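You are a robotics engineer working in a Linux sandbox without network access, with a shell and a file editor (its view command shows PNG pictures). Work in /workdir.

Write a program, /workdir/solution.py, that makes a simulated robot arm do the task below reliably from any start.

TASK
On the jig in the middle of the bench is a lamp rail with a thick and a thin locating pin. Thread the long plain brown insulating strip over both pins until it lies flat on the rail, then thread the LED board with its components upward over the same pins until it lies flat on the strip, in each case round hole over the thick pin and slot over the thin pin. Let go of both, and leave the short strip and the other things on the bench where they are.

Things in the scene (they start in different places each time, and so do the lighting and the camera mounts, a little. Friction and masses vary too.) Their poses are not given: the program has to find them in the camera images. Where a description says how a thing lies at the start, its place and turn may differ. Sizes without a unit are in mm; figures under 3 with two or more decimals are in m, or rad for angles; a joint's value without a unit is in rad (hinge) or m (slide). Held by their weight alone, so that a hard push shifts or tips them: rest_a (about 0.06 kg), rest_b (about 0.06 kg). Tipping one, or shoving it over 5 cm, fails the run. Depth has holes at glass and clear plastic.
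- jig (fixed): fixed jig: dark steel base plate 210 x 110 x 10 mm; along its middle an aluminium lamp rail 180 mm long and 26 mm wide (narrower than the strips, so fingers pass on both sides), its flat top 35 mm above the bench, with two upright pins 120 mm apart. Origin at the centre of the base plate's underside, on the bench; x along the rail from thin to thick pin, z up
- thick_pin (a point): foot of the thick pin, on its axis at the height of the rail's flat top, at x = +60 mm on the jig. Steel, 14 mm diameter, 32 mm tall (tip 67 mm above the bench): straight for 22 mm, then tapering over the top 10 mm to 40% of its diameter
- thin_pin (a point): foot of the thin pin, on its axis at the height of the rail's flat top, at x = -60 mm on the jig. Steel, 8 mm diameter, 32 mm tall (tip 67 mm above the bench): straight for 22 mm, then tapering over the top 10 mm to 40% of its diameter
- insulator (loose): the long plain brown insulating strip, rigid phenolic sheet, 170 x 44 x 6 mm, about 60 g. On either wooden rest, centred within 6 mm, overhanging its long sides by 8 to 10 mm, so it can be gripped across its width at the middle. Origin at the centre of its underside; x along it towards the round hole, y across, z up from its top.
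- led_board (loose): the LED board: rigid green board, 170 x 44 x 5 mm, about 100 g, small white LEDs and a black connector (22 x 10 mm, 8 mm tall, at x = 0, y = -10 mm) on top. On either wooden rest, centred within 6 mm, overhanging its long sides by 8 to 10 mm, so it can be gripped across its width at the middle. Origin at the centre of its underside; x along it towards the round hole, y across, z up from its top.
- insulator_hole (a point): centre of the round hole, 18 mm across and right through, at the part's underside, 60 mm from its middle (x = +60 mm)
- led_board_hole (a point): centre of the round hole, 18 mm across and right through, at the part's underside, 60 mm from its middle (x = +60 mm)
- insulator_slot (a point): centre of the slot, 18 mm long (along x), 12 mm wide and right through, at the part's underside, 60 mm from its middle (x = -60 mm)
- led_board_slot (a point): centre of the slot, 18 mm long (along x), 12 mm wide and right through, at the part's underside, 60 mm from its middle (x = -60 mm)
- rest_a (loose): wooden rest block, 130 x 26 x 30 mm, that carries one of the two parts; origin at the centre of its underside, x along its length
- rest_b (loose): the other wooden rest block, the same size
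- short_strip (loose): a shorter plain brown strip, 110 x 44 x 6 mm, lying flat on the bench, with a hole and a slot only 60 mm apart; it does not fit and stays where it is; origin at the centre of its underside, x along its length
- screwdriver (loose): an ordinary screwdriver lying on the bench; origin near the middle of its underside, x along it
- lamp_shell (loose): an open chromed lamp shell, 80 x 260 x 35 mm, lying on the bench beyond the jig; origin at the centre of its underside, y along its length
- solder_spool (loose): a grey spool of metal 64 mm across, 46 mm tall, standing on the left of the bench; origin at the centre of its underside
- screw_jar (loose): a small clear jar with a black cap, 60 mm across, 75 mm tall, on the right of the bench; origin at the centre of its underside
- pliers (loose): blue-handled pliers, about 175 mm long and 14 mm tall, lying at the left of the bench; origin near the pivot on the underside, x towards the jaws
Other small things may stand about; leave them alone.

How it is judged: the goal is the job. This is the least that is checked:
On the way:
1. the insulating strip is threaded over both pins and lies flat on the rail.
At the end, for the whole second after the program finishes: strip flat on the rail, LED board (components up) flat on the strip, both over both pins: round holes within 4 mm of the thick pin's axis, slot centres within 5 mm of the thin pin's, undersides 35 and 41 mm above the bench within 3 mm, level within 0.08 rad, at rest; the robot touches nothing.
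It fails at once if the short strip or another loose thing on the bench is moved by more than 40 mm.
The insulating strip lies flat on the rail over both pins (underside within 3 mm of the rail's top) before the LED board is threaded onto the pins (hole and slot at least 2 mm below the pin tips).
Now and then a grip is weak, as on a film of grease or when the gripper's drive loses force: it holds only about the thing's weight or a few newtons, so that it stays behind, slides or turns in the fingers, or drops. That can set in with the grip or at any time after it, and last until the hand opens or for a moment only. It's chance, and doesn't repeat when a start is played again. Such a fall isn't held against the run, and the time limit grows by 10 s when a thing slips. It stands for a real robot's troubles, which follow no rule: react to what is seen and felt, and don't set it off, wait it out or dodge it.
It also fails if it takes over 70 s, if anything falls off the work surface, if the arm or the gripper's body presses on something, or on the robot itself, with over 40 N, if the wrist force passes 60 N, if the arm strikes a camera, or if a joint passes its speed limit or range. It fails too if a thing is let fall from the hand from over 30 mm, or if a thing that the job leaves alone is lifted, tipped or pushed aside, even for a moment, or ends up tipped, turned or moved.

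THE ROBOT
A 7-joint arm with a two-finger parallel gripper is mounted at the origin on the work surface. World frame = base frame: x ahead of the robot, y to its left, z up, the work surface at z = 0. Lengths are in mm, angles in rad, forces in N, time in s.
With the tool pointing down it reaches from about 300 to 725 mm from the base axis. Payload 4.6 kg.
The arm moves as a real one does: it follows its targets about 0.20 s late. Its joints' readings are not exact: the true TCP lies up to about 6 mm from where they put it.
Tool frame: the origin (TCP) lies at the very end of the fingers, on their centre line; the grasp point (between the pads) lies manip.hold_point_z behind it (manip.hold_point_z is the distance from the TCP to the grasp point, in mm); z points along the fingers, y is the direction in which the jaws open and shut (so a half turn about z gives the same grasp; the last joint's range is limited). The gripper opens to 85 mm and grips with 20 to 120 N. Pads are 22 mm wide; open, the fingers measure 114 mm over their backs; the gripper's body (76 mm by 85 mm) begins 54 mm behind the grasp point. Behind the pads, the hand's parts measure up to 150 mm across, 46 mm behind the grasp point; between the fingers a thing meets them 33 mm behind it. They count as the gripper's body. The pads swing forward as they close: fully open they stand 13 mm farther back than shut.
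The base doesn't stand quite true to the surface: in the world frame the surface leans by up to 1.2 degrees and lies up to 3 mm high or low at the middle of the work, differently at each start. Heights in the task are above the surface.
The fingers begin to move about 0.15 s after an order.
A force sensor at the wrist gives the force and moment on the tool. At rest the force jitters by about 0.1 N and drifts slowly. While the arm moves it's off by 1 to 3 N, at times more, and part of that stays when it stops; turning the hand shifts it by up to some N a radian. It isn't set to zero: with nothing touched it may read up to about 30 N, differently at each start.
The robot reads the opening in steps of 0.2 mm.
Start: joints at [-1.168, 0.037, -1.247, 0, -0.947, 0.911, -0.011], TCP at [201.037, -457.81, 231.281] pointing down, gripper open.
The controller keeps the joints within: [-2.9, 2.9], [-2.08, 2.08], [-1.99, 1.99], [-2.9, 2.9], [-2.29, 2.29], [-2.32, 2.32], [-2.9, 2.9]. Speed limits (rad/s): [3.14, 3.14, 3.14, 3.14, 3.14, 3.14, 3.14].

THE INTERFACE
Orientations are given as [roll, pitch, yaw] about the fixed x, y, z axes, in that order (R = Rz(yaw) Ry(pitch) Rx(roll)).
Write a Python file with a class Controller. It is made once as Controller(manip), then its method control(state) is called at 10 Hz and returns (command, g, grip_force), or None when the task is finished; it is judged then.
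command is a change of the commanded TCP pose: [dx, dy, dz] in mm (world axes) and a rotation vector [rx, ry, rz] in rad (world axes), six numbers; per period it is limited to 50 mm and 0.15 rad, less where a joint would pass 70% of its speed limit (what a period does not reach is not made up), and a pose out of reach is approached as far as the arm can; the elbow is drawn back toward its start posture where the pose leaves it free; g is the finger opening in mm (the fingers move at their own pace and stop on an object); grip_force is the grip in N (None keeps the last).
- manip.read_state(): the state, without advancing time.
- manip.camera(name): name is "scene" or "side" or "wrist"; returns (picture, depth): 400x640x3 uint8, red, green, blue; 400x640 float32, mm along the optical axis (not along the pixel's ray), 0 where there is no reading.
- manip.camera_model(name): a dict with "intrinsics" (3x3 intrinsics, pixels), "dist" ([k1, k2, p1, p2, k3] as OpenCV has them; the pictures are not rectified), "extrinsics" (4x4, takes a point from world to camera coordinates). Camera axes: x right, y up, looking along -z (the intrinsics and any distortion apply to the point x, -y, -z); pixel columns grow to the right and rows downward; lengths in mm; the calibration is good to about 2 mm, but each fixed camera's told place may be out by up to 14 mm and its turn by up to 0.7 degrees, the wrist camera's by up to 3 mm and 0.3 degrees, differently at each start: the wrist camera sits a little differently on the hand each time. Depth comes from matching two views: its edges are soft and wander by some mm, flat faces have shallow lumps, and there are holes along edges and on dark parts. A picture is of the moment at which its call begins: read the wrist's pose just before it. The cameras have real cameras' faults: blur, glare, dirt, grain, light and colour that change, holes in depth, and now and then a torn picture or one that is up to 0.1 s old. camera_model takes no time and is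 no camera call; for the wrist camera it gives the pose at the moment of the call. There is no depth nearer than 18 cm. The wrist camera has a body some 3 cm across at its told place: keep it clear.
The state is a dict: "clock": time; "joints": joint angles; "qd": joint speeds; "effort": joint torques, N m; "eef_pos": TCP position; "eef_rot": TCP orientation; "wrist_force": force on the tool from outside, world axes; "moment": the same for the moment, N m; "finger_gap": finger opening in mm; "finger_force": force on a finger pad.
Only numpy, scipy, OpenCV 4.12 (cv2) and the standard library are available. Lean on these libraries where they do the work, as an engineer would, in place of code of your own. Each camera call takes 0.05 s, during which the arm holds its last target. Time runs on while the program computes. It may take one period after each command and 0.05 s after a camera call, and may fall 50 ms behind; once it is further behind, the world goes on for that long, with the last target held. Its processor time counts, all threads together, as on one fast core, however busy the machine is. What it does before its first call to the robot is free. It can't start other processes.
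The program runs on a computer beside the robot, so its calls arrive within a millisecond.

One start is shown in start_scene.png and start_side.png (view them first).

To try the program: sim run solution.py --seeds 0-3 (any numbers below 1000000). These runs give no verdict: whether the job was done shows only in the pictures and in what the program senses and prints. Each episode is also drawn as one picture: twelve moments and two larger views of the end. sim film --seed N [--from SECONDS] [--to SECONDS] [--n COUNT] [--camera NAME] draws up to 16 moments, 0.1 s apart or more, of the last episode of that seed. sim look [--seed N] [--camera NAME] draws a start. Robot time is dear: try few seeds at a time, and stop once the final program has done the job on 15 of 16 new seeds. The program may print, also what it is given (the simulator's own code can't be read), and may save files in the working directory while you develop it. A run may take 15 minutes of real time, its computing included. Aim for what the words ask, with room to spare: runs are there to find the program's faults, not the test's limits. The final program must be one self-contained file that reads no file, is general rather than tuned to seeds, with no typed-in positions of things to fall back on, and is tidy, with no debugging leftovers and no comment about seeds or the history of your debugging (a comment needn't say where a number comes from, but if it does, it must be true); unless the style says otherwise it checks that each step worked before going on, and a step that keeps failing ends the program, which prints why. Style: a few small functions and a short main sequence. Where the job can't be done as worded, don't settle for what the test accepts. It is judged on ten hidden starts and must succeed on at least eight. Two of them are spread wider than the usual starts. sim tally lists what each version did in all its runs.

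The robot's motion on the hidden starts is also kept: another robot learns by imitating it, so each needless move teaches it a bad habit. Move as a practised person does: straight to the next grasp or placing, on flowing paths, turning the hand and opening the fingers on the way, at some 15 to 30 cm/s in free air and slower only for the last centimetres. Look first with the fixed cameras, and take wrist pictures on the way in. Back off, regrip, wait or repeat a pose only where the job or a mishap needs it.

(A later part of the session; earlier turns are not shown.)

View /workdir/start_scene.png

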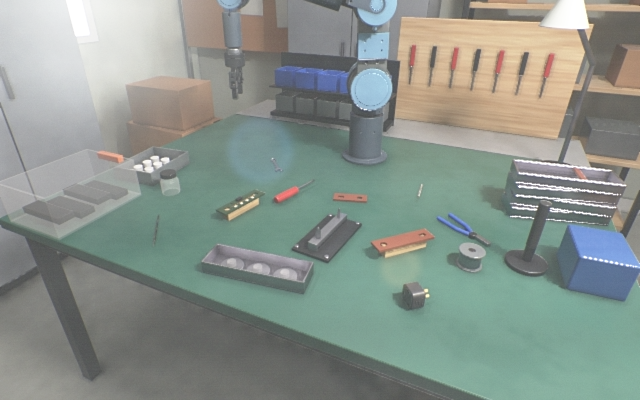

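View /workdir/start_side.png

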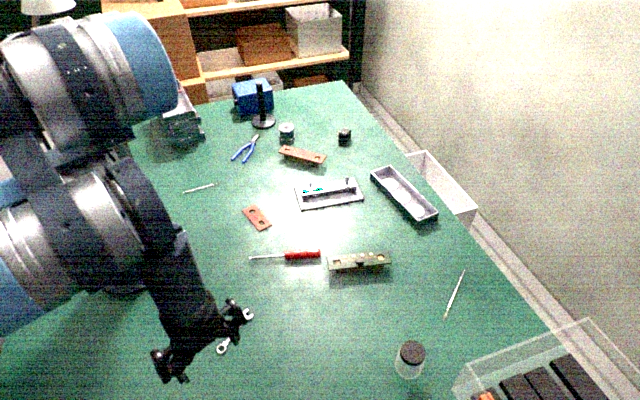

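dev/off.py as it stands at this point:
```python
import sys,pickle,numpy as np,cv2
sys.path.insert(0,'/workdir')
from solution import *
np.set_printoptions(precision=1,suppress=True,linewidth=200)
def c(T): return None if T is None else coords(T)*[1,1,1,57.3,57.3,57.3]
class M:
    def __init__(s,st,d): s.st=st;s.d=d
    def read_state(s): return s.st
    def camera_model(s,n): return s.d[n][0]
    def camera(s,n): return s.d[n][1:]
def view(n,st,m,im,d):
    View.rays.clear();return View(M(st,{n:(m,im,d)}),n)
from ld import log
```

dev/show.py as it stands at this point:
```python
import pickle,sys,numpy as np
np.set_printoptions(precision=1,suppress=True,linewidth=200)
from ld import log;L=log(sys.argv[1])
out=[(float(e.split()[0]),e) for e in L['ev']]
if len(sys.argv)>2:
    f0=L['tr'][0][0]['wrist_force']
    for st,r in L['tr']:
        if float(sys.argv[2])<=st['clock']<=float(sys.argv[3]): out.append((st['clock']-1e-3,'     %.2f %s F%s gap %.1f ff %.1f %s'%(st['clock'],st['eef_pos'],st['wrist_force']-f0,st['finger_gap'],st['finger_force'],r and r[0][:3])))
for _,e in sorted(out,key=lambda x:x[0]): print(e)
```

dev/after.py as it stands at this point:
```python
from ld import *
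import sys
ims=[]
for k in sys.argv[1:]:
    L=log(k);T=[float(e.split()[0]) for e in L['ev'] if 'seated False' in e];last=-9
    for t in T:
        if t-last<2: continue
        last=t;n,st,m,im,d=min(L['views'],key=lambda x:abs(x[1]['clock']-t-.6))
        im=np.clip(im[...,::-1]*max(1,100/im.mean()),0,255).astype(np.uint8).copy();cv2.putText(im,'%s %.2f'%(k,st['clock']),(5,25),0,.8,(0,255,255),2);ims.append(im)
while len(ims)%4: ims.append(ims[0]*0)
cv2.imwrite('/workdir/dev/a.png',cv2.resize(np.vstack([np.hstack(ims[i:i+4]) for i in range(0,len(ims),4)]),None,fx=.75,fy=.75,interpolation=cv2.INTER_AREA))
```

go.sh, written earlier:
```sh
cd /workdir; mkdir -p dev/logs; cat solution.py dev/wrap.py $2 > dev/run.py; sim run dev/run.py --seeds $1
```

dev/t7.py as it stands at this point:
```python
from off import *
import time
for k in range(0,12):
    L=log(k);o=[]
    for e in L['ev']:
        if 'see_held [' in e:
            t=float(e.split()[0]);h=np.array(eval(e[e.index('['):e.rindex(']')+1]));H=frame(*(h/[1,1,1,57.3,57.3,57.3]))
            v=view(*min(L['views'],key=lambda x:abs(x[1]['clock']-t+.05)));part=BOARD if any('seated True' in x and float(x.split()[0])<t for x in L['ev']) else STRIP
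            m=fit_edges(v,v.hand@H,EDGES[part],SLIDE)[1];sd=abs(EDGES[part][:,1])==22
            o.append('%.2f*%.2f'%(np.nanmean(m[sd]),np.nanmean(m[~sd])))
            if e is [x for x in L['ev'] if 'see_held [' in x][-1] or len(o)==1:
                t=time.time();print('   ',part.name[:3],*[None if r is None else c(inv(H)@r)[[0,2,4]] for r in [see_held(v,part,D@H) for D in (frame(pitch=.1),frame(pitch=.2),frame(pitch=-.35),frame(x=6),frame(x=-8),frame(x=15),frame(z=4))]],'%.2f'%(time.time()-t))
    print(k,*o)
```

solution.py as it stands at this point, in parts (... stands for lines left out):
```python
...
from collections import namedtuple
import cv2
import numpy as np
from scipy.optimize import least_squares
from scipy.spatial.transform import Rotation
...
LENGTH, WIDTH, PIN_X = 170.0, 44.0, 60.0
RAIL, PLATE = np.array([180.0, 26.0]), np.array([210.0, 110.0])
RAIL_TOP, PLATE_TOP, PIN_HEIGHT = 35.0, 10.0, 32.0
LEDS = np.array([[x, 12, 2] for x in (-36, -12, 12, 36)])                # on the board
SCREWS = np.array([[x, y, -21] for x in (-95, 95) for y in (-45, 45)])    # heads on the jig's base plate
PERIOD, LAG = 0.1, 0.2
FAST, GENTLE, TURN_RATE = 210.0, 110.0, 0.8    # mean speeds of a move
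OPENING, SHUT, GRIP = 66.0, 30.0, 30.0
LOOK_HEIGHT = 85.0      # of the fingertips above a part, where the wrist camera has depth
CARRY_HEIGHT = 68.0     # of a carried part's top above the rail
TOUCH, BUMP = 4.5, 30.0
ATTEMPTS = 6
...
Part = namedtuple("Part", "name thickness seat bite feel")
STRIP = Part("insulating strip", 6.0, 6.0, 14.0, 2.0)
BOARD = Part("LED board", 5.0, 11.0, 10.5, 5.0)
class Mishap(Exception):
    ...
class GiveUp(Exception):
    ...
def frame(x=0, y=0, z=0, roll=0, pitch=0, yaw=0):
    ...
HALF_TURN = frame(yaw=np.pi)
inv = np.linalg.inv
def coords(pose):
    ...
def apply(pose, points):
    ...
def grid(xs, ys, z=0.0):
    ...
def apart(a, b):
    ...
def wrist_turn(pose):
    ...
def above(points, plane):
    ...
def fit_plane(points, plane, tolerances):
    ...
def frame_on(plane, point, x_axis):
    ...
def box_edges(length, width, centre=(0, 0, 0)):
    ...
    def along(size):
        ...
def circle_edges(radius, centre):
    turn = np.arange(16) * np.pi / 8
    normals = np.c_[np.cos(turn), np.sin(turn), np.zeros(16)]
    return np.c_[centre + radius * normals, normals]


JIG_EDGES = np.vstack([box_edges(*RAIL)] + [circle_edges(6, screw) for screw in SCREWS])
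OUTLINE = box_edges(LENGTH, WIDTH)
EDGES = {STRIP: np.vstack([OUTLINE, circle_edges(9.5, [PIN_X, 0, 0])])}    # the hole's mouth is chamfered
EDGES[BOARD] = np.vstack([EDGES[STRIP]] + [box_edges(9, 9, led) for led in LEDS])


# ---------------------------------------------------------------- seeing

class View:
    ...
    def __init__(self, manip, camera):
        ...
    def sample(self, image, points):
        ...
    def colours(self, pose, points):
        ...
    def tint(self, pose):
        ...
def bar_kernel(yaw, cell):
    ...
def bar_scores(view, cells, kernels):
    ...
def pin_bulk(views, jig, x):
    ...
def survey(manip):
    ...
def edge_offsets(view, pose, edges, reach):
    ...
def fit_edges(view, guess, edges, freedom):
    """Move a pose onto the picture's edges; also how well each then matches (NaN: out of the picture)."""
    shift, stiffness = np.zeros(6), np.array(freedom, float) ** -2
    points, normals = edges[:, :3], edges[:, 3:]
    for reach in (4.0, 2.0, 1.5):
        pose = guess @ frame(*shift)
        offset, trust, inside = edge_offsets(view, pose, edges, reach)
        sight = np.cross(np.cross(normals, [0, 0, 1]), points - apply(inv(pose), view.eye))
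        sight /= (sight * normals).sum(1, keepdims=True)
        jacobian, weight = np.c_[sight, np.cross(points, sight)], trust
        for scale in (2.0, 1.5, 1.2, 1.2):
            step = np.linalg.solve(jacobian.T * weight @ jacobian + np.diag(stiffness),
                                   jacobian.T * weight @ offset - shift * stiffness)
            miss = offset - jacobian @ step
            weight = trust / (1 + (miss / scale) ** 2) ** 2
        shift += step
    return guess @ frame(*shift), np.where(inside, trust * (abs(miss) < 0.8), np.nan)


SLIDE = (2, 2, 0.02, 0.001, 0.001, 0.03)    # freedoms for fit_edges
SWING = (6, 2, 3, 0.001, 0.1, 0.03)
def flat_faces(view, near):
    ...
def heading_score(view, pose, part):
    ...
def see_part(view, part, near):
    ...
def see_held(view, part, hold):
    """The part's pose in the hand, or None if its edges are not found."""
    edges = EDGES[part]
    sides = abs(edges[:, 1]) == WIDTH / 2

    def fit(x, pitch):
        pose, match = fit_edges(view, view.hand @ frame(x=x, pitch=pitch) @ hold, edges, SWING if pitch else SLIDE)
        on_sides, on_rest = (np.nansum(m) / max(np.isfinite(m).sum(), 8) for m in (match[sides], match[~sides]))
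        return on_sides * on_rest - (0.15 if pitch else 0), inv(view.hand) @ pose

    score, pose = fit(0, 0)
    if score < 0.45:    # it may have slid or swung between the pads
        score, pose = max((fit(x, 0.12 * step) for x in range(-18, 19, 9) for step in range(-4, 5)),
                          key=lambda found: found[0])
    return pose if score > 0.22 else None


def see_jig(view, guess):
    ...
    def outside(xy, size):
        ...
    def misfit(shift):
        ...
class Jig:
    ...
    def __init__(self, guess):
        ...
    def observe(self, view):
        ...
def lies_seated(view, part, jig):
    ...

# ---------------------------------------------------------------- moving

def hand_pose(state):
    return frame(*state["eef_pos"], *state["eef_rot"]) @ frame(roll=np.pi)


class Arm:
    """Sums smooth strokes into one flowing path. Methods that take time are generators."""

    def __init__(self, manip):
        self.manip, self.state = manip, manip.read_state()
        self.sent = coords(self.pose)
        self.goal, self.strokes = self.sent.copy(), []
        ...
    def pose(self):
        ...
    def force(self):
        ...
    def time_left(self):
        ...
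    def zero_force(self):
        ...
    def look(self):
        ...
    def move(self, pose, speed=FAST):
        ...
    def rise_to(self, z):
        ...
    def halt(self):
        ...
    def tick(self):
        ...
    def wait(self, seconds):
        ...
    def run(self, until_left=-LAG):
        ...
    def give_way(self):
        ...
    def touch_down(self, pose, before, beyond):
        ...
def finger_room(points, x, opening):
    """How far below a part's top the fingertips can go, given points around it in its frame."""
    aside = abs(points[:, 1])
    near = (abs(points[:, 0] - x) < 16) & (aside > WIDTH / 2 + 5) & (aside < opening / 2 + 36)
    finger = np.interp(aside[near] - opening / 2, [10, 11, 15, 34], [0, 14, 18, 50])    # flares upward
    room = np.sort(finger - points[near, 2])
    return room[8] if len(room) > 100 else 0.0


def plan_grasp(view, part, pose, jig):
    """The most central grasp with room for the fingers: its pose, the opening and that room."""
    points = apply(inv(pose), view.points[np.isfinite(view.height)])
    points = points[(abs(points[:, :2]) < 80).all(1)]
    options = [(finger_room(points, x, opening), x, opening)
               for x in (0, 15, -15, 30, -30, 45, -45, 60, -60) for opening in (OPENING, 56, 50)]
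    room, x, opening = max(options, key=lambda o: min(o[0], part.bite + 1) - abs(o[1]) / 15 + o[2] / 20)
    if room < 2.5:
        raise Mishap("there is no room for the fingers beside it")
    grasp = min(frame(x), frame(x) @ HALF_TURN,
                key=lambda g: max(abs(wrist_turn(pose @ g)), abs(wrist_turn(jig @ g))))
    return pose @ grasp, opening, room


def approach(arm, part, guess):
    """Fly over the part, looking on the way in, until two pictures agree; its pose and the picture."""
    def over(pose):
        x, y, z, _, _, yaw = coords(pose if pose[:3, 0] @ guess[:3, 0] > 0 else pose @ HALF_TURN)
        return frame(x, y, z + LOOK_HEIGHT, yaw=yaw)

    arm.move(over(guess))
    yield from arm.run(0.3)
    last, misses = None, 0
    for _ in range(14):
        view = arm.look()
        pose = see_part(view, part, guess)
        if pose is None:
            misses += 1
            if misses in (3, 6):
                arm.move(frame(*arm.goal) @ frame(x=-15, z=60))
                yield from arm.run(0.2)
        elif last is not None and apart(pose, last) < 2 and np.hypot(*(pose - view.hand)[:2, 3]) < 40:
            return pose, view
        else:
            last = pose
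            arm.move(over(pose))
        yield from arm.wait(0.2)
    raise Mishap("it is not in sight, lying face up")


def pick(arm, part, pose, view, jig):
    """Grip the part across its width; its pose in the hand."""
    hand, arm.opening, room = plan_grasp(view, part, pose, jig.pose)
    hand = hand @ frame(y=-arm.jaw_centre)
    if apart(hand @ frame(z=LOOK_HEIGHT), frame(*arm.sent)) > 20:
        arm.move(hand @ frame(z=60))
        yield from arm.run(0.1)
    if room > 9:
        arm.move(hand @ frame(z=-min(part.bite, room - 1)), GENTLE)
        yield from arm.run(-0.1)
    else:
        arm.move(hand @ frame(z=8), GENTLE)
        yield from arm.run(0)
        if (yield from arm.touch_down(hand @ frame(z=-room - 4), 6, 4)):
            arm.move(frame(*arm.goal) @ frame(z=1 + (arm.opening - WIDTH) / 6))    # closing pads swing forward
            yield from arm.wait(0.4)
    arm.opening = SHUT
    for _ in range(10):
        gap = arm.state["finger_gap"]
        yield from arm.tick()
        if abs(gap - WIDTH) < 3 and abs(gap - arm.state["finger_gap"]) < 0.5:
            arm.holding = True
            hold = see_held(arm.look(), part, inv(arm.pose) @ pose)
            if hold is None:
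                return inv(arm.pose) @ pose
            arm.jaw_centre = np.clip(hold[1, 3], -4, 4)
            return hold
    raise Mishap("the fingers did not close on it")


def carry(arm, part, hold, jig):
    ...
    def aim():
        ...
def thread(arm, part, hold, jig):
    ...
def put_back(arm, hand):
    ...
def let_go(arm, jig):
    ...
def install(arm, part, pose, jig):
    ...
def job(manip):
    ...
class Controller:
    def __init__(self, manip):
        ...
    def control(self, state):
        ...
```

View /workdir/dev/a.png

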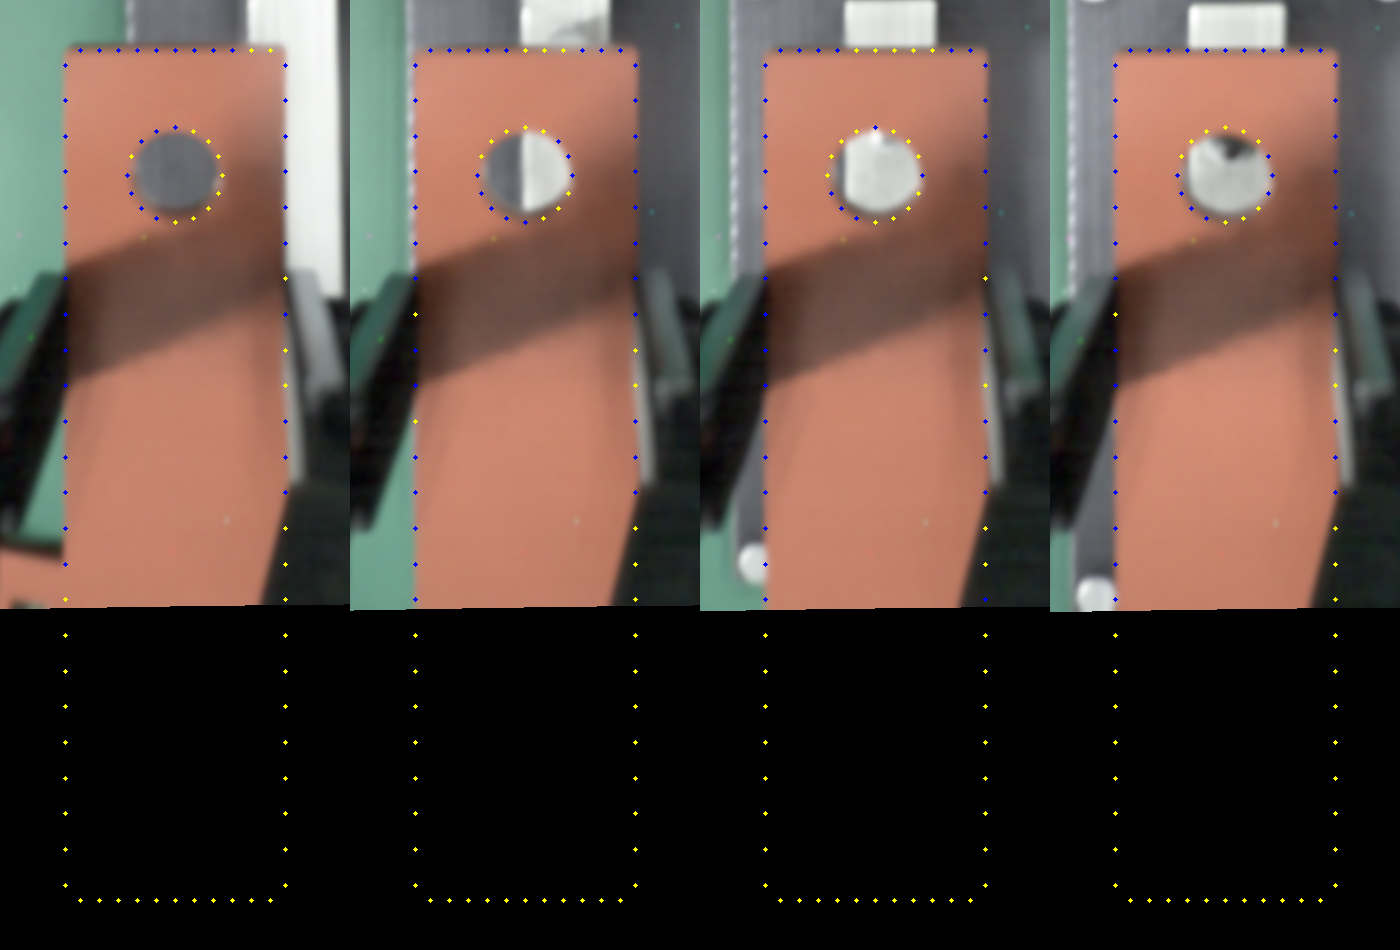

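```bash
cd /workdir; python3 - <<'E'
s=open('solution.py').read()
def rep(a,b):
    global s
    assert s.count(a)==1,a
    s=s.replace(a,b)
rep("circle_edges(9.5, [PIN_X, 0, 0])])}    # the hole's mouth is chamfered","circle_edges(9.2, [PIN_X, 0, 0]), box_edges(18.5, 12.5, [-PIN_X, 0, 0])])}")
rep("abs(miss) < 0.8","abs(miss) < 1.1")
rep("- x) < 16)","- x) < 14)")
rep("points = points[(abs(points[:, :2]) < 80).all(1)]","points = points[(abs(points[:, :2]) < [100, 70]).all(1)]")
rep("for x in (0, 15, -15, 30, -30, 45, -45, 60, -60) for opening in (OPENING, 56, 50)]","for x in range(-80, 81, 10) for opening in (OPENING, 56, 50)]")
rep("min(o[0], part.bite + 1) - abs(o[1]) / 15 + o[2] / 20","min(o[0], part.bite + 1) - abs(o[1]) / 12 + o[2] / 20")
rep('''        arm.move(hand @ frame(z=8), GENTLE)
        yield from arm.run(0)
        if (yield from arm.touch_down(hand @ frame(z=-room - 4), 6, 4)):
            arm.move(frame(*arm.goal) @ frame(z=1 + (arm.opening - WIDTH) / 6))    # closing pads swing forward
            yield from arm.wait(0.4)
''','''        arm.opening = min(arm.opening, 56)
        arm.move(hand @ frame(z=8), GENTLE)
        yield from arm.run(0)
        yield from arm.touch_down(hand @ frame(z=-room - pad_setback(arm.opening)), 5, 5)
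        arm.move(frame(*arm.goal) @ frame(z=1 + pad_setback(arm.opening) - pad_setback(WIDTH)))
        yield from arm.wait(0.4)
''')
rep('''class Arm:''','''def pad_setback(opening):
    """How far behind the TCP the fingertips stand at this opening."""
    return 13 * (opening / 85) ** 2.5


class Arm:''')
rep('''raise Mishap("it is not in sight, lying face up")''','''raise GiveUp(f"the {part.name} is not in sight, or does not lie face up")''')
rep('''raise Mishap("there is no room for the fingers beside it")''','''raise GiveUp(f"there is no room for the fingers beside the {part.name}")''')
open('solution.py','w').write(s)
E
cd dev; cat > t7.py <<'E'
from off import *
import time
for k in range(0,18):
    L=log(k);o=[];H=None
    for e in L['ev']:
        if 'FAULT' in e: H=None
        if ' hold [' in e: H=frame(*(np.array(eval(e[e.index('['):e.rindex(']')+1]))/[1,1,1,57.3,57.3,57.3]));n=0
        if 'let_go' in e: H=None
        if 'see_held' in e and H is not None:
            t=float(e.split()[0]);n+=1
            v=view(*max((x for x in L['views'] if x[1]['clock']<t-.04),key=lambda x:x[1]['clock']));part=BOARD if any('seated True' in x and float(x.split()[0])<t for x in L['ev']) else STRIP
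            P,m=fit_edges(v,v.hand@H,EDGES[part],SLIDE);sd=abs(EDGES[part][:,1])==22;H=inv(v.hand)@P
            o.append('%.2f'%(np.nanmean(m[sd])*np.nanmean(m[~sd])))
            if n==2 and k%3==0:
                print('   ',part.name[:3],*[None if r is None else c(inv(H)@r)[[0,2,4]] for r in [see_held(v,part,D@H) for D in (frame(pitch=.12),frame(pitch=.2),frame(pitch=-.35),frame(x=6),frame(x=-8),frame(x=15))]])
    print(k,*o)
L=log(14);v=view(*L['views'][-1]);P=see_part(v,BOARD,v.hand);g=plan_grasp(v,BOARD,P,P);print(c(inv(P)@g[0]),g[1:])
E
python3 t7.py
```

```text
    ins [ 0.7 -0.   6.9] [-1.9  0.4 -3. ] [-1.7  1.4 -0.9] [ 0.2  0.  -0. ] [-1.8 -0.  -0. ] [-0.1 -0.  -0. ]
    LED [ 0.4 -0.   6.9] [ 0.  -0.9  0.1] [-0.3 -0.7 -0.2] [ 0.5  0.  -0. ] [ 0.  0. -0.] [ 0.5  0.  -0. ]
0 0.76 0.76 0.83 0.82 0.81 0.80
1 0.93 0.90 0.87 0.79 0.72 0.73 0.77
2 0.92 0.92 0.95 0.85 0.69 0.82
    ins [ 0.9 -0.1  6.9] [-0.7  0.5 -0.3] [ 0.   1.  -0.8] [ 0.2 -0.  -0. ] [-1.  0. -0.] [-0.1  0.  -0. ]
    LED [ 0.5 -0.   6.9] [ 0.9 -0.  11.4] [-0.1  0.  -1.2] [ 8.2  0.  -0. ] [ 0.  0. -0.] [-0. -0. -0.]
3 0.95 0.92 0.87 0.92 0.80 0.86
4 0.84 0.89 0.92 0.75 0.89 0.87 0.88 0.84 0.86
5 0.77 0.71 0.76 0.88 0.89 0.68
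    ins [ 1.1 -0.1  6.9] [ 0.   2.7 -0.3] [ 0.   2.9 -0. ] [ 0.4  0.  -0. ] [-1.4 -0.  -0. ] [-0.1 -0.  -0. ]
    LED [ 0.8 -0.   6.9] [ 0.1  0.5 -0.5] [-0.   0.4 -1. ] [ 5.8  0.  -0. ] [ 0.  0. -0.] [-0. -0. -0.]
6 0.89 0.87 0.84 0.73 0.73 0.70 0.77 0.85
7 0.95 0.89 0.89 0.90 0.81 0.71
8 0.87 0.82 0.89 0.91 0.71 0.80
    ins [ 0.8 -0.1  6.9] [-0.4  1.6  0.1] [-0.2  0.7 -1.4] [-0.1 -0.  -0. ] [-2.4 -0.  -0. ] [17.1  0.  -0. ]
    LED [0.7 0.  6.9] [ 0.4  0.5 -0.3] [ 0.2  0.7 -0.4] [-0. -0. -0.] [ 0.  0. -0.] [15.9  0.  -0. ]
9 0.99 0.89 0.89 0.81 0.86 0.95
10 0.84 0.92 0.92 0.84 0.87
11 0.90 0.73 0.81 0.90 0.85 0.80
    ins [-0.6  3.8  6.9] [-0.3  6.5 11.5] [-0.2  2.1  1.5] [ 1.  0. -0.] [-2.  0. -0.] [-0.1  0.  -0. ]
12 0.81 0.72 0.72 0.74 0.74 0.65 0.70
13 0.88 0.74 0.84 0.87 0.73 0.86 0.78
14 0.89 0.89 0.82 0.78 0.69
    ins [1.  0.1 6.9] [ 2.1  0.1 11.5] [ 0.2  0.4 -2.4] [ 0.2  0.  -0. ] [ 0.  0. -0.] [-0.1 -0.  -0. ]
15 0.86 0.87 0.87 0.89 0.82 0.85
16 0.83 0.89 0.92 0.88
17 0.89 0.85 0.81
[-80.   0.   0.  -0.   0.  -0.] (50, np.float64(2.6882736321800387))
```

```bash
cd /workdir; sed -i 's/if score < 0.45: /if score < 0.6: /; s/(0.15 if pitch else 0)/(0.12 if pitch else 0)/; s/score > 0.22 else/score > 0.35 else/' solution.py; bash dev/go.sh 11-11 dev/f.py | grep -v drawn; bash dev/go.sh 14-14 dev/f.py| grep -v drawn;  bash dev/go.sh 16-19 dev/f.py| grep -v drawn
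```

```text
seed 11: ran (32.64 s, 0.09 s of it while the program computed)
  peaks (forces smoothed over 0.04 s; joint_speed as a share of its limit): {'wrist_N': 30.68, 'joint_speed': 0.32}
  printed:
    log 18
    insulating strip: it slipped out of the fingers
    LED board: it slipped out of the fingers
    ['16.64', '31.04']
1 run
seed 14: ran (26.37 s, 0.22 s of it while the program computed)
  peaks (forces smoothed over 0.04 s; joint_speed as a share of its limit): {'wrist_N': 23.49, 'joint_speed': 0.33}
  printed:
    log 19
    insulating strip: it moved in the fingers
    insulating strip: it slipped out of the fingers
    LED board: it slipped out of the fingers
    ['8.67', '24.77']
1 run
seed 16: ran (27.43 s, 0.23 s of it while the program computed)
  peaks (forces smoothed over 0.04 s; joint_speed as a share of its limit): {'wrist_N': 19.6, 'joint_speed': 0.52}
  printed:
    log 21
    insulating strip: it slipped out of the fingers
    LED board: it slipped out of the fingers
    Stopped: the LED board is not in sight, or does not lie face up
    ['16.63']
seed 17: ran (22.83 s, 0.23 s of it while the program computed)
  peaks (forces smoothed over 0.04 s; joint_speed as a share of its limit): {'wrist_N': 16.61, 'joint_speed': 0.24}
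  printed:
    log 20
    insulating strip: it slipped out of the fingers
    LED board: it moved in the fingers
    LED board: it slipped out of the fingers
    ['14.64', '21.23']
seed 18: ran (29.7 s, 0.2 s of it while the program computed)
  peaks (forces smoothed over 0.04 s; joint_speed as a share of its limit): {'wrist_N': 21.39, 'joint_speed': 0.44}
  printed:
    log 23
    insulating strip: it slipped out of the fingers
    LED board: it slipped out of the fingers
    ['13.45', '28.10']
seed 19: ran (32.17 s, 0.23 s of it while the program computed)
  peaks (forces smoothed over 0.04 s; joint_speed as a share of its limit): {'wrist_N': 30.19, 'joint_speed': 0.28}
  printed:
    log 22
    insulating strip: it slipped out of the fingers
    LED board: it slipped out of the fingers
    ['18.77', '30.57']
4 run
```

```bash
cd /workdir/dev; python3 show.py 21 | tail -32 | cut -c1-130; python3 after.py 18 19 20 21 22 23; python3 show.py 19 | head -40 | cut -c1-130
```

View /workdir/dev/a.png

```text
14.18 see_jig [558.3, 23.1, 35.0, -0.7, 0.6, -10.3] 12ms
14.18 see_held [0.3, 2.3, 8.5, -0.0, 0.0, 0.1] 4ms
15.48 >> let_go
16.63 see_jig [558.2, 22.9, 34.9, -0.7, 0.6, -10.2] 11ms
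16.63 lies_seated True 1ms
16.63 >> approach
17.68 see_part [487.9, 207.5, 33.7, -0.6, 0.9, 22.9] 15ms
17.93 see_part [487.8, 206.8, 33.8, -0.5, 0.9, 22.5] 19ms
17.93 >> pick
17.93 plan_grasp ([487.8, 206.8, 33.8, -0.5, 0.9, 22.5], (66.0, np.float64(27.93557203301958))) 2ms
19.48 see_held [0.8, 2.0, 9.8, 0.0, 0.1, -0.1] 3ms
19.48 hold [0.8, 2.0, 9.8, 0.0, 0.1, -0.1]
19.48 >> carry
19.88 FAULT
20.48 >> let_go
21.33 see_jig [557.0, 21.3, 35.2, -0.9, 0.5, -10.0] 15ms
21.33 lies_seated False 0ms
21.33 >> approach
21.68 see_part None 19ms
21.93 see_part None 19ms
22.18 see_part None 23ms
22.93 see_part None 19ms
23.18 see_part None 19ms
23.43 see_part None 19ms
24.18 see_part None 16ms
24.43 see_part None 15ms
24.68 see_part None 15ms
24.93 see_part None 15ms
25.18 see_part None 15ms
25.43 see_part None 18ms
25.68 see_part None 15ms
25.93 see_part None 15ms
0.19 survey [[610.0, 106.0, 35.0, 0.0, 0.0, 22.5], [586.0, -200.0, 35.0, 0.0, 0.0, -41.3], [424.0, 220.0, 35.0, 0.0, 0.0, 0.0]] 17
0.19 >> approach
3.44 see_part [424.6, 218.7, 30.4, -0.7, -0.2, -2.8] 12ms
3.69 see_part [424.7, 218.4, 30.4, -0.6, -0.2, -3.1] 11ms
3.69 >> pick
3.69 plan_grasp ([424.7, 218.4, 30.4, -0.6, -0.2, -3.1], (66.0, np.float64(26.166462115498668))) 5ms
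5.34 see_held [-0.0, 0.7, 13.5, -0.0, 0.0, 0.1] 4ms
5.34 hold [-0.0, 0.7, 13.5, -0.0, 0.0, 0.1]
5.34 >> carry
6.39 see_jig [612.0, 105.9, 31.2, -0.6, 0.0, 25.1] 11ms
6.39 see_held [0.3, 1.0, 13.5, -0.0, 0.0, -0.2] 0ms
6.64 see_jig [611.1, 105.3, 31.1, -0.5, 0.0, 24.5] 15ms
6.64 see_held [0.6, 1.1, 13.5, -0.0, 0.0, -0.3] 1ms
6.89 see_jig [620.6, 102.0, 30.8, -0.5, 0.1, 25.8] 19ms
6.89 see_held [0.4, 1.1, 13.5, -0.0, 0.0, -0.4] 0ms
6.99 FAULT
7.14 see_jig [611.0, 106.5, 31.2, -0.4, 0.1, 24.4] 11ms
7.14 see_held [0.4, 1.2, 13.5, -0.0, 0.0, -0.4] 2ms
7.14 >> thread
7.49 see_jig [610.2, 106.5, 31.2, -0.4, 0.1, 24.8] 14ms
7.62 see_held [10.7, 2.0, 7.2, -0.7, 30.7, -1.9] 120ms
7.62 >> carry
7.72 >> let_go
8.67 see_jig [610.4, 106.4, 31.2, -0.4, 0.1, 25.0] 11ms
8.67 lies_seated True 0ms
8.67 >> approach
10.02 see_part [583.9, -203.6, 33.3, -0.1, -0.3, -40.6] 11ms
10.27 see_part [584.2, -202.9, 33.3, 0.1, -0.3, -39.8] 7ms
10.27 >> pick
10.27 plan_grasp ([584.2, -202.9, 33.3, 0.1, -0.3, -39.8], (66.0, np.float64(31.994399598693082))) 3ms
11.82 see_held [-0.5, 0.8, 9.8, -0.0, 0.1, 0.5] 4ms
11.82 hold [-0.5, 0.8, 9.8, -0.0, 0.1, 0.5]
11.82 >> carry
12.92 FAULT
13.52 >> let_go
14.27 see_jig [610.3, 106.8, 31.2, -0.4, 0.1, 25.0] 12ms
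14.27 lies_seated False 0ms
14.27 >> approach
14.72 see_part None 19ms
14.97 see_part None 16ms
```

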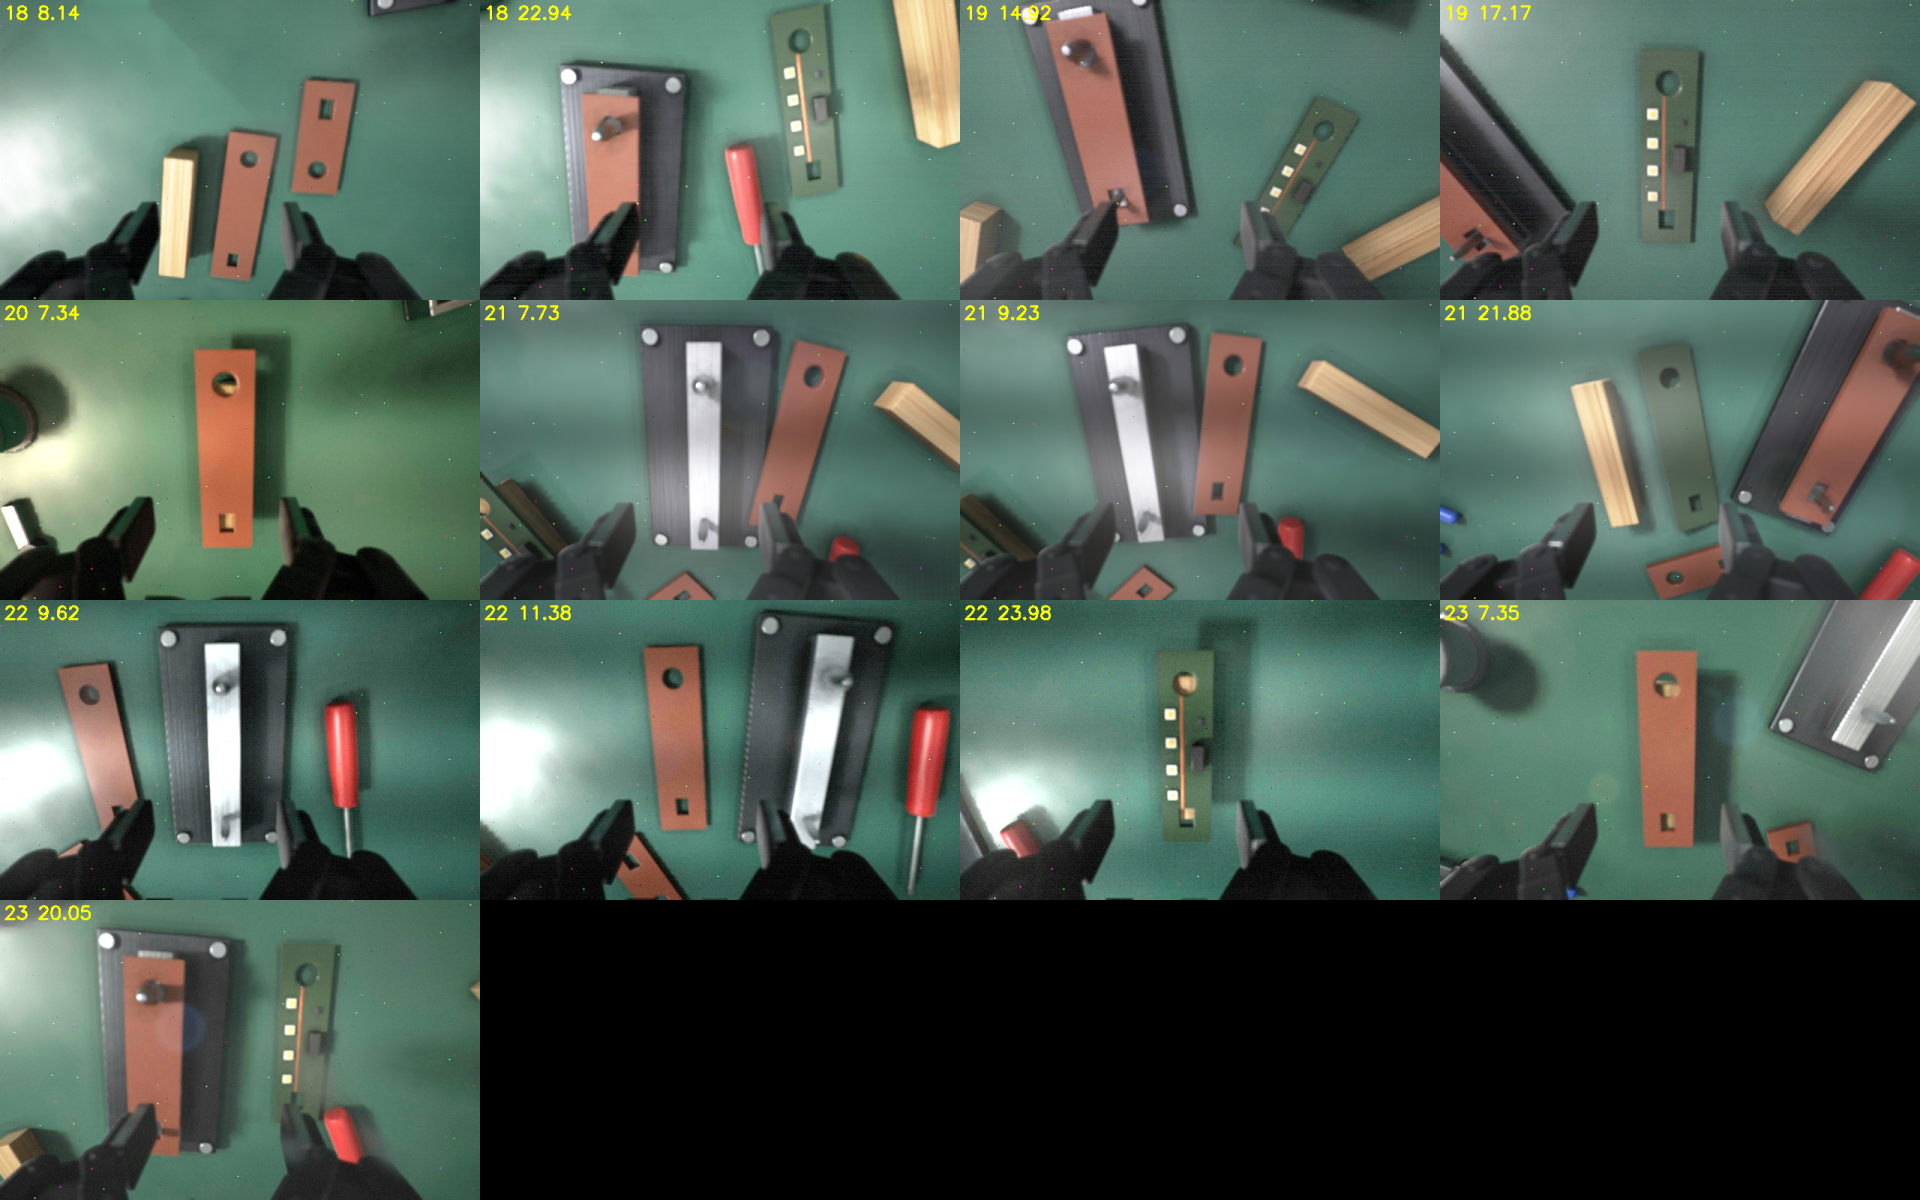

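```bash
cd /workdir; cat > dev/f2.py <<'E'

# ---- dev fault: wrong seat pose, once per part
_td=Arm.touch_down;_n=[0]
def _t(s,pose,before,beyond):
    if s.holding and _n[0]<len(ERR):
        pose=pose@frame(*ERR[_n[0]]);_n[0]+=1;_ev('FAULT')
    return (yield from _td(s,pose,before,beyond))
Arm.touch_down=_t
E
(echo "ERR=[(0,0,-6),(0,3.5,0)]"; cat dev/f2.py) > dev/f.py; bash dev/go.sh 20-20 dev/f.py | grep -v drawn
(echo "ERR=[(0,9,0),(0,0,0),(3,0,0,0,0,0.045)]"; cat dev/f2.py) > dev/f.py; bash dev/go.sh 21-21 dev/f.py | grep -v drawn
cat solution.py > dev/reach.py; cat >> dev/reach.py <<'E'

def job(manip):
    arm=Arm(manip)
    for p in [(230,-100,190),(260,0,190),(560,-400,150),(600,-400,130),(620,-400,130),(600,-380,250)]:
        arm.move(frame(*p,yaw=-.5));yield from arm.run(-.6);print(p,np.hypot(*p[:2]).round(),(coords(arm.pose)-arm.goal).round(2))
E
sim run dev/reach.py --seeds 20-20
```

```text
seed 20: ran (18.6 s, 0.1 s of it while the program computed)
  peaks (forces smoothed over 0.04 s; joint_speed as a share of its limit): {'wrist_N': 46.33, 'joint_speed': 0.28}
  printed:
    log 24
    ['9.75', '17.00']
1 run
seed 21: ran (19.15 s, 0.1 s of it while the program computed)
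  peaks (forces smoothed over 0.04 s; joint_speed as a share of its limit): {'wrist_N': 41.69, 'joint_speed': 0.32}
  printed:
    log 25
    ['10.00', '17.55']
1 run
seed 20: ran (12.0 s)
  peaks (forces smoothed over 0.04 s; joint_speed as a share of its limit): {'wrist_N': 0.56, 'joint_speed': 0.28}
  printed:
    (230, -100, 190) 251.0 [ 0.04 -0.18  0.21  0.   -0.   -0.  ]
    (260, 0, 190) 260.0 [-0.03 -0.33  0.22 -0.   -0.   -0.  ]
    (560, -400, 150) 688.0 [-0.06 -0.29  0.35 -0.   -0.   -0.  ]
    (600, -400, 130) 721.0 [ 0.07 -0.24  0.48 -0.   -0.   -0.  ]
    (620, -400, 130) 738.0 [ 0.11 -0.25  0.47  0.   -0.   -0.  ]
    (600, -380, 250) 710.0 [ 0.17 -0.22  0.45  0.   -0.    0.  ]
seed 20 drawn, picture: /workdir/pics/film_56_20.png
1 run
```

```bash
cd /workdir/dev; for k in 24 25; do python3 show.py $k 0 30 | awk '/FAULT/{p=1} /let_go/{if(p)q=3} p{print} q{q--; if(!q)p=0}' | cut -c1-110; done
```

```text
7.60 FAULT
     7.70 [549.5 -37.5  75.6] F[-0.8 -0.8 -0.8] gap 43.0 ff 30.6 [-0.1 -0.  -3.6]
     7.80 [549.5 -37.9  70.2] F[-0.8 -0.8 -0.7] gap 43.0 ff 30.6 [-0.1 -0.1 -5.3]
     7.90 [549.4 -38.1  65.2] F[-1.2 -0.8 -0.3] gap 43.0 ff 30.6 [-0.1 -0.1 -6.3]
     8.00 [549.4 -38.1  60.4] F[-1.5 -0.6 -0.3] gap 43.0 ff 30.6 [-0.1 -0.1 -6.7]
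     8.10 [549.4 -38.1  54.8] F[-1.3 -1.   0. ] gap 43.0 ff 30.6 [-0.1 -0.1 -6.5]
     8.20 [549.3 -38.1  48.6] F[-0.5 -0.9 -0.7] gap 43.0 ff 30.6 [-0.1 -0.1 -5.7]
     8.30 [549.2 -38.2  42.2] F[-1.3 -1.4 -0.3] gap 43.0 ff 30.6 [-0.1 -0.  -4.2]
     8.40 [549.  -38.3  36.1] F[-1.2 -0.9 -0.6] gap 43.0 ff 30.6 [-0. -0. -3.]
     8.50 [548.9 -38.3  30.9] F[-1.3 -1.  -0.8] gap 43.0 ff 30.6 [-0. -0. -1.]
     8.60 [549.2 -38.4  27.8] F[-7.9  0.2 39.8] gap 43.0 ff 34.2 [ 0.4 -0.2  5.4]
8.60 >> let_go
     8.70 [550.8 -38.5  27.8] F[-9.3 -0.1 46.7] gap 43.0 ff 35.0 [0. 0. 0.]
     8.80 [550.6 -38.5  27.2] F[-1.8 -0.9 -0.4] gap 48.9 ff 0.0 [0. 0. 0.]
14.55 FAULT
     14.65 [549.3 -37.7  78.8] F[-1.2 -1.4 -1.1] gap 42.9 ff 30.6 [-0.   0.6 -4.9]
     14.75 [549.3 -37.5  72.7] F[-0.3 -0.9 -1. ] gap 42.9 ff 30.6 [-0.   0.8 -6.4]
     14.85 [549.3 -37.1  66.8] F[-1.5 -1.1 -0.5] gap 42.9 ff 30.6 [-0.   0.8 -6.5]
     14.95 [549.4 -36.5  60.8] F[-1.1 -1.3 -0.7] gap 42.9 ff 30.6 [-0.   0.6 -5. ]
     15.05 [549.4 -35.8  54.6] F[-1.  -0.9 -0.9] gap 42.9 ff 30.6 [-0.   0.2 -3. ]
     15.15 [549.3 -35.2  48.9] F[-1.4 -3.9 -0.7] gap 42.9 ff 30.7 [ 0.  -0.  -0.8]
     15.25 [549.4 -35.2  44.7] F[-0.8 -6.5 -0.6] gap 42.9 ff 30.7 [ 0.  -0.4 -0.8]
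     15.35 [549.4 -35.2  42.2] F[-0.9 -7.1  0.4] gap 42.9 ff 30.8 [-0.  -0.4 -0.8]
     15.45 [549.5 -35.2  40.7] F[-0.7 -7.3  0.3] gap 42.9 ff 30.8 [ 0.  -0.4 -0.8]
     15.55 [549.5 -35.2  39.7] F[-1.  -7.3  0. ] gap 42.9 ff 30.8 [-0.  -0.4 -0.8]
     15.65 [549.5 -35.3  38.7] F[-0.6 -5.6 -0.4] gap 42.9 ff 30.8 [ 0.  -0.4 -0.8]
     15.75 [549.4 -35.4  37.8] F[-1.1 -2.2 -0.8] gap 42.9 ff 30.7 [ 0.  -0.  -0.8]
     15.85 [549.3 -35.7  37. ] F[-1.8 -0.1  5.7] gap 42.9 ff 34.3 [0.  0.4 1.8]
15.85 >> let_go
     15.95 [549.7 -35.9  36.9] F[-2.9 -0.  10. ] gap 42.9 ff 36.1 [0. 0. 0.]
     16.05 [549.6 -35.9  36.8] F[-1.1 -1.   0.2] gap 48.7 ff 0.0 [0. 0. 0.]
7.65 FAULT
     7.75 [531.3  71.7  74. ] F[-0.2  0.1 -0. ] gap 43.0 ff 30.5 [ 0.3  0.8 -3.9]
     7.85 [531.2  71.6  68.5] F[ 0.   0.5 -0. ] gap 43.0 ff 30.5 [ 0.5  1.2 -5.5]
     7.95 [531.4  71.7  63.4] F[-0.3  0.4 -0.8] gap 43.0 ff 30.5 [ 0.5  1.3 -6.4]
     8.05 [531.8  72.3  58.3] F[-0.3 -0.2 -0.5] gap 43.0 ff 30.5 [ 0.5  1.4 -6.5]
     8.15 [532.3  73.5  52.6] F[ 0.2  0.5 -0.7] gap 43.0 ff 30.5 [ 0.5  1.2 -5.8]
     8.25 [532.5  74.7  46.4] F[-3.4 -8.4  0.3] gap 43.0 ff 30.7 [ 0.2  0.5 -4.4]
     8.35 [531.8  74.8  40.1] F[ -6.  -16.1   2.9] gap 43.0 ff 30.9 [ 0.   0.1 -2.9]
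     8.45 [531.7  74.8  34.7] F[ -8.  -20.2   3.7] gap 43.0 ff 31.0 [-0.1 -0.4 -0.9]
     8.55 [531.6  74.8  30.6] F[ -8.5 -21.2   4.2] gap 43.0 ff 31.0 [-0.2 -0.4 -0.8]
     8.65 [531.5  74.8  28. ] F[ -8.7 -22.2   3.8] gap 43.0 ff 31.0 [-0.2 -0.4 -0.8]
     8.75 [531.4  74.8  26.5] F[ -8.7 -22.1   3.7] gap 43.0 ff 31.0 [-0.2 -0.4 -0.8]
     8.85 [531.4  74.8  26.1] F[-13.  -21.2  25.3] gap 43.0 ff 33.1 [-1.7 -1.9  1.8]
8.85 >> let_go
     8.95 [531.5  74.7  26. ] F[-15.4 -16.3  35.2] gap 43.0 ff 34.0 [0. 0. 0.]
     9.05 [532.3  75.1  25.6] F[ 0.2 -0.1 -0. ] gap 48.9 ff 0.0 [0. 0. 0.]
15.20 FAULT
     15.30 [531.6  71.5  76.9] F[-0.1  0.3 -1.5] gap 42.9 ff 30.6 [-0.1 -0.  -5. ]
     15.40 [531.5  71.6  70.9] F[-0.  -0.3 -1. ] gap 42.9 ff 30.6 [-0.2 -0.1 -6.5]
     15.50 [531.3  71.6  64.9] F[-0.6 -0.3 -0.6] gap 42.9 ff 30.6 [-0.2 -0.1 -6.5]
     15.60 [531.2  71.6  58.8] F[-0.1 -0.5 -1.8] gap 42.9 ff 30.6 [-0.1 -0.  -5. ]
     15.70 [531.   71.6  52.6] F[ 0.9  0.1 -0.9] gap 42.9 ff 30.6 [-0.1 -0.  -2.8]
     15.80 [530.8  71.7  46.9] F[ 0.1  0.5 -0.9] gap 42.9 ff 30.6 [-0.  -0.  -0.8]
     15.90 [530.6  71.7  42.6] F[-0.1  0.3 -1.6] gap 42.9 ff 30.6 [-0.  -0.  -0.8]
     16.00 [530.6  71.6  40.1] F[-0.2  0.  -1.4] gap 42.9 ff 30.6 [-0.  -0.  -0.8]
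     16.10 [530.6  71.7  38.7] F[ 0.1  0.2 -1.2] gap 42.9 ff 30.6 [-0.  -0.  -0.8]
     16.20 [530.6  71.7  37.6] F[ 0.2  0.4 -1.3] gap 42.9 ff 30.6 [-0.  -0.  -0.8]
     16.30 [530.6  71.7  36.8] F[ 0.2  0.1 -0.3] gap 42.9 ff 31.1 [-0.  -0.  -0.8]
     16.40 [530.7  71.7  36.3] F[-2.4 -0.  10.8] gap 42.9 ff 36.4 [ 0.3 -0.   2.2]
16.40 >> let_go
     16.50 [531.   71.7  36.2] F[-3.9 -0.8 16.3] gap 42.9 ff 39.2 [0. 0. 0.]
     16.60 [530.9  71.7  36. ] F[-0.3 -0.7  0.5] gap 48.7 ff 0.2 [0. 0. 0.]
```

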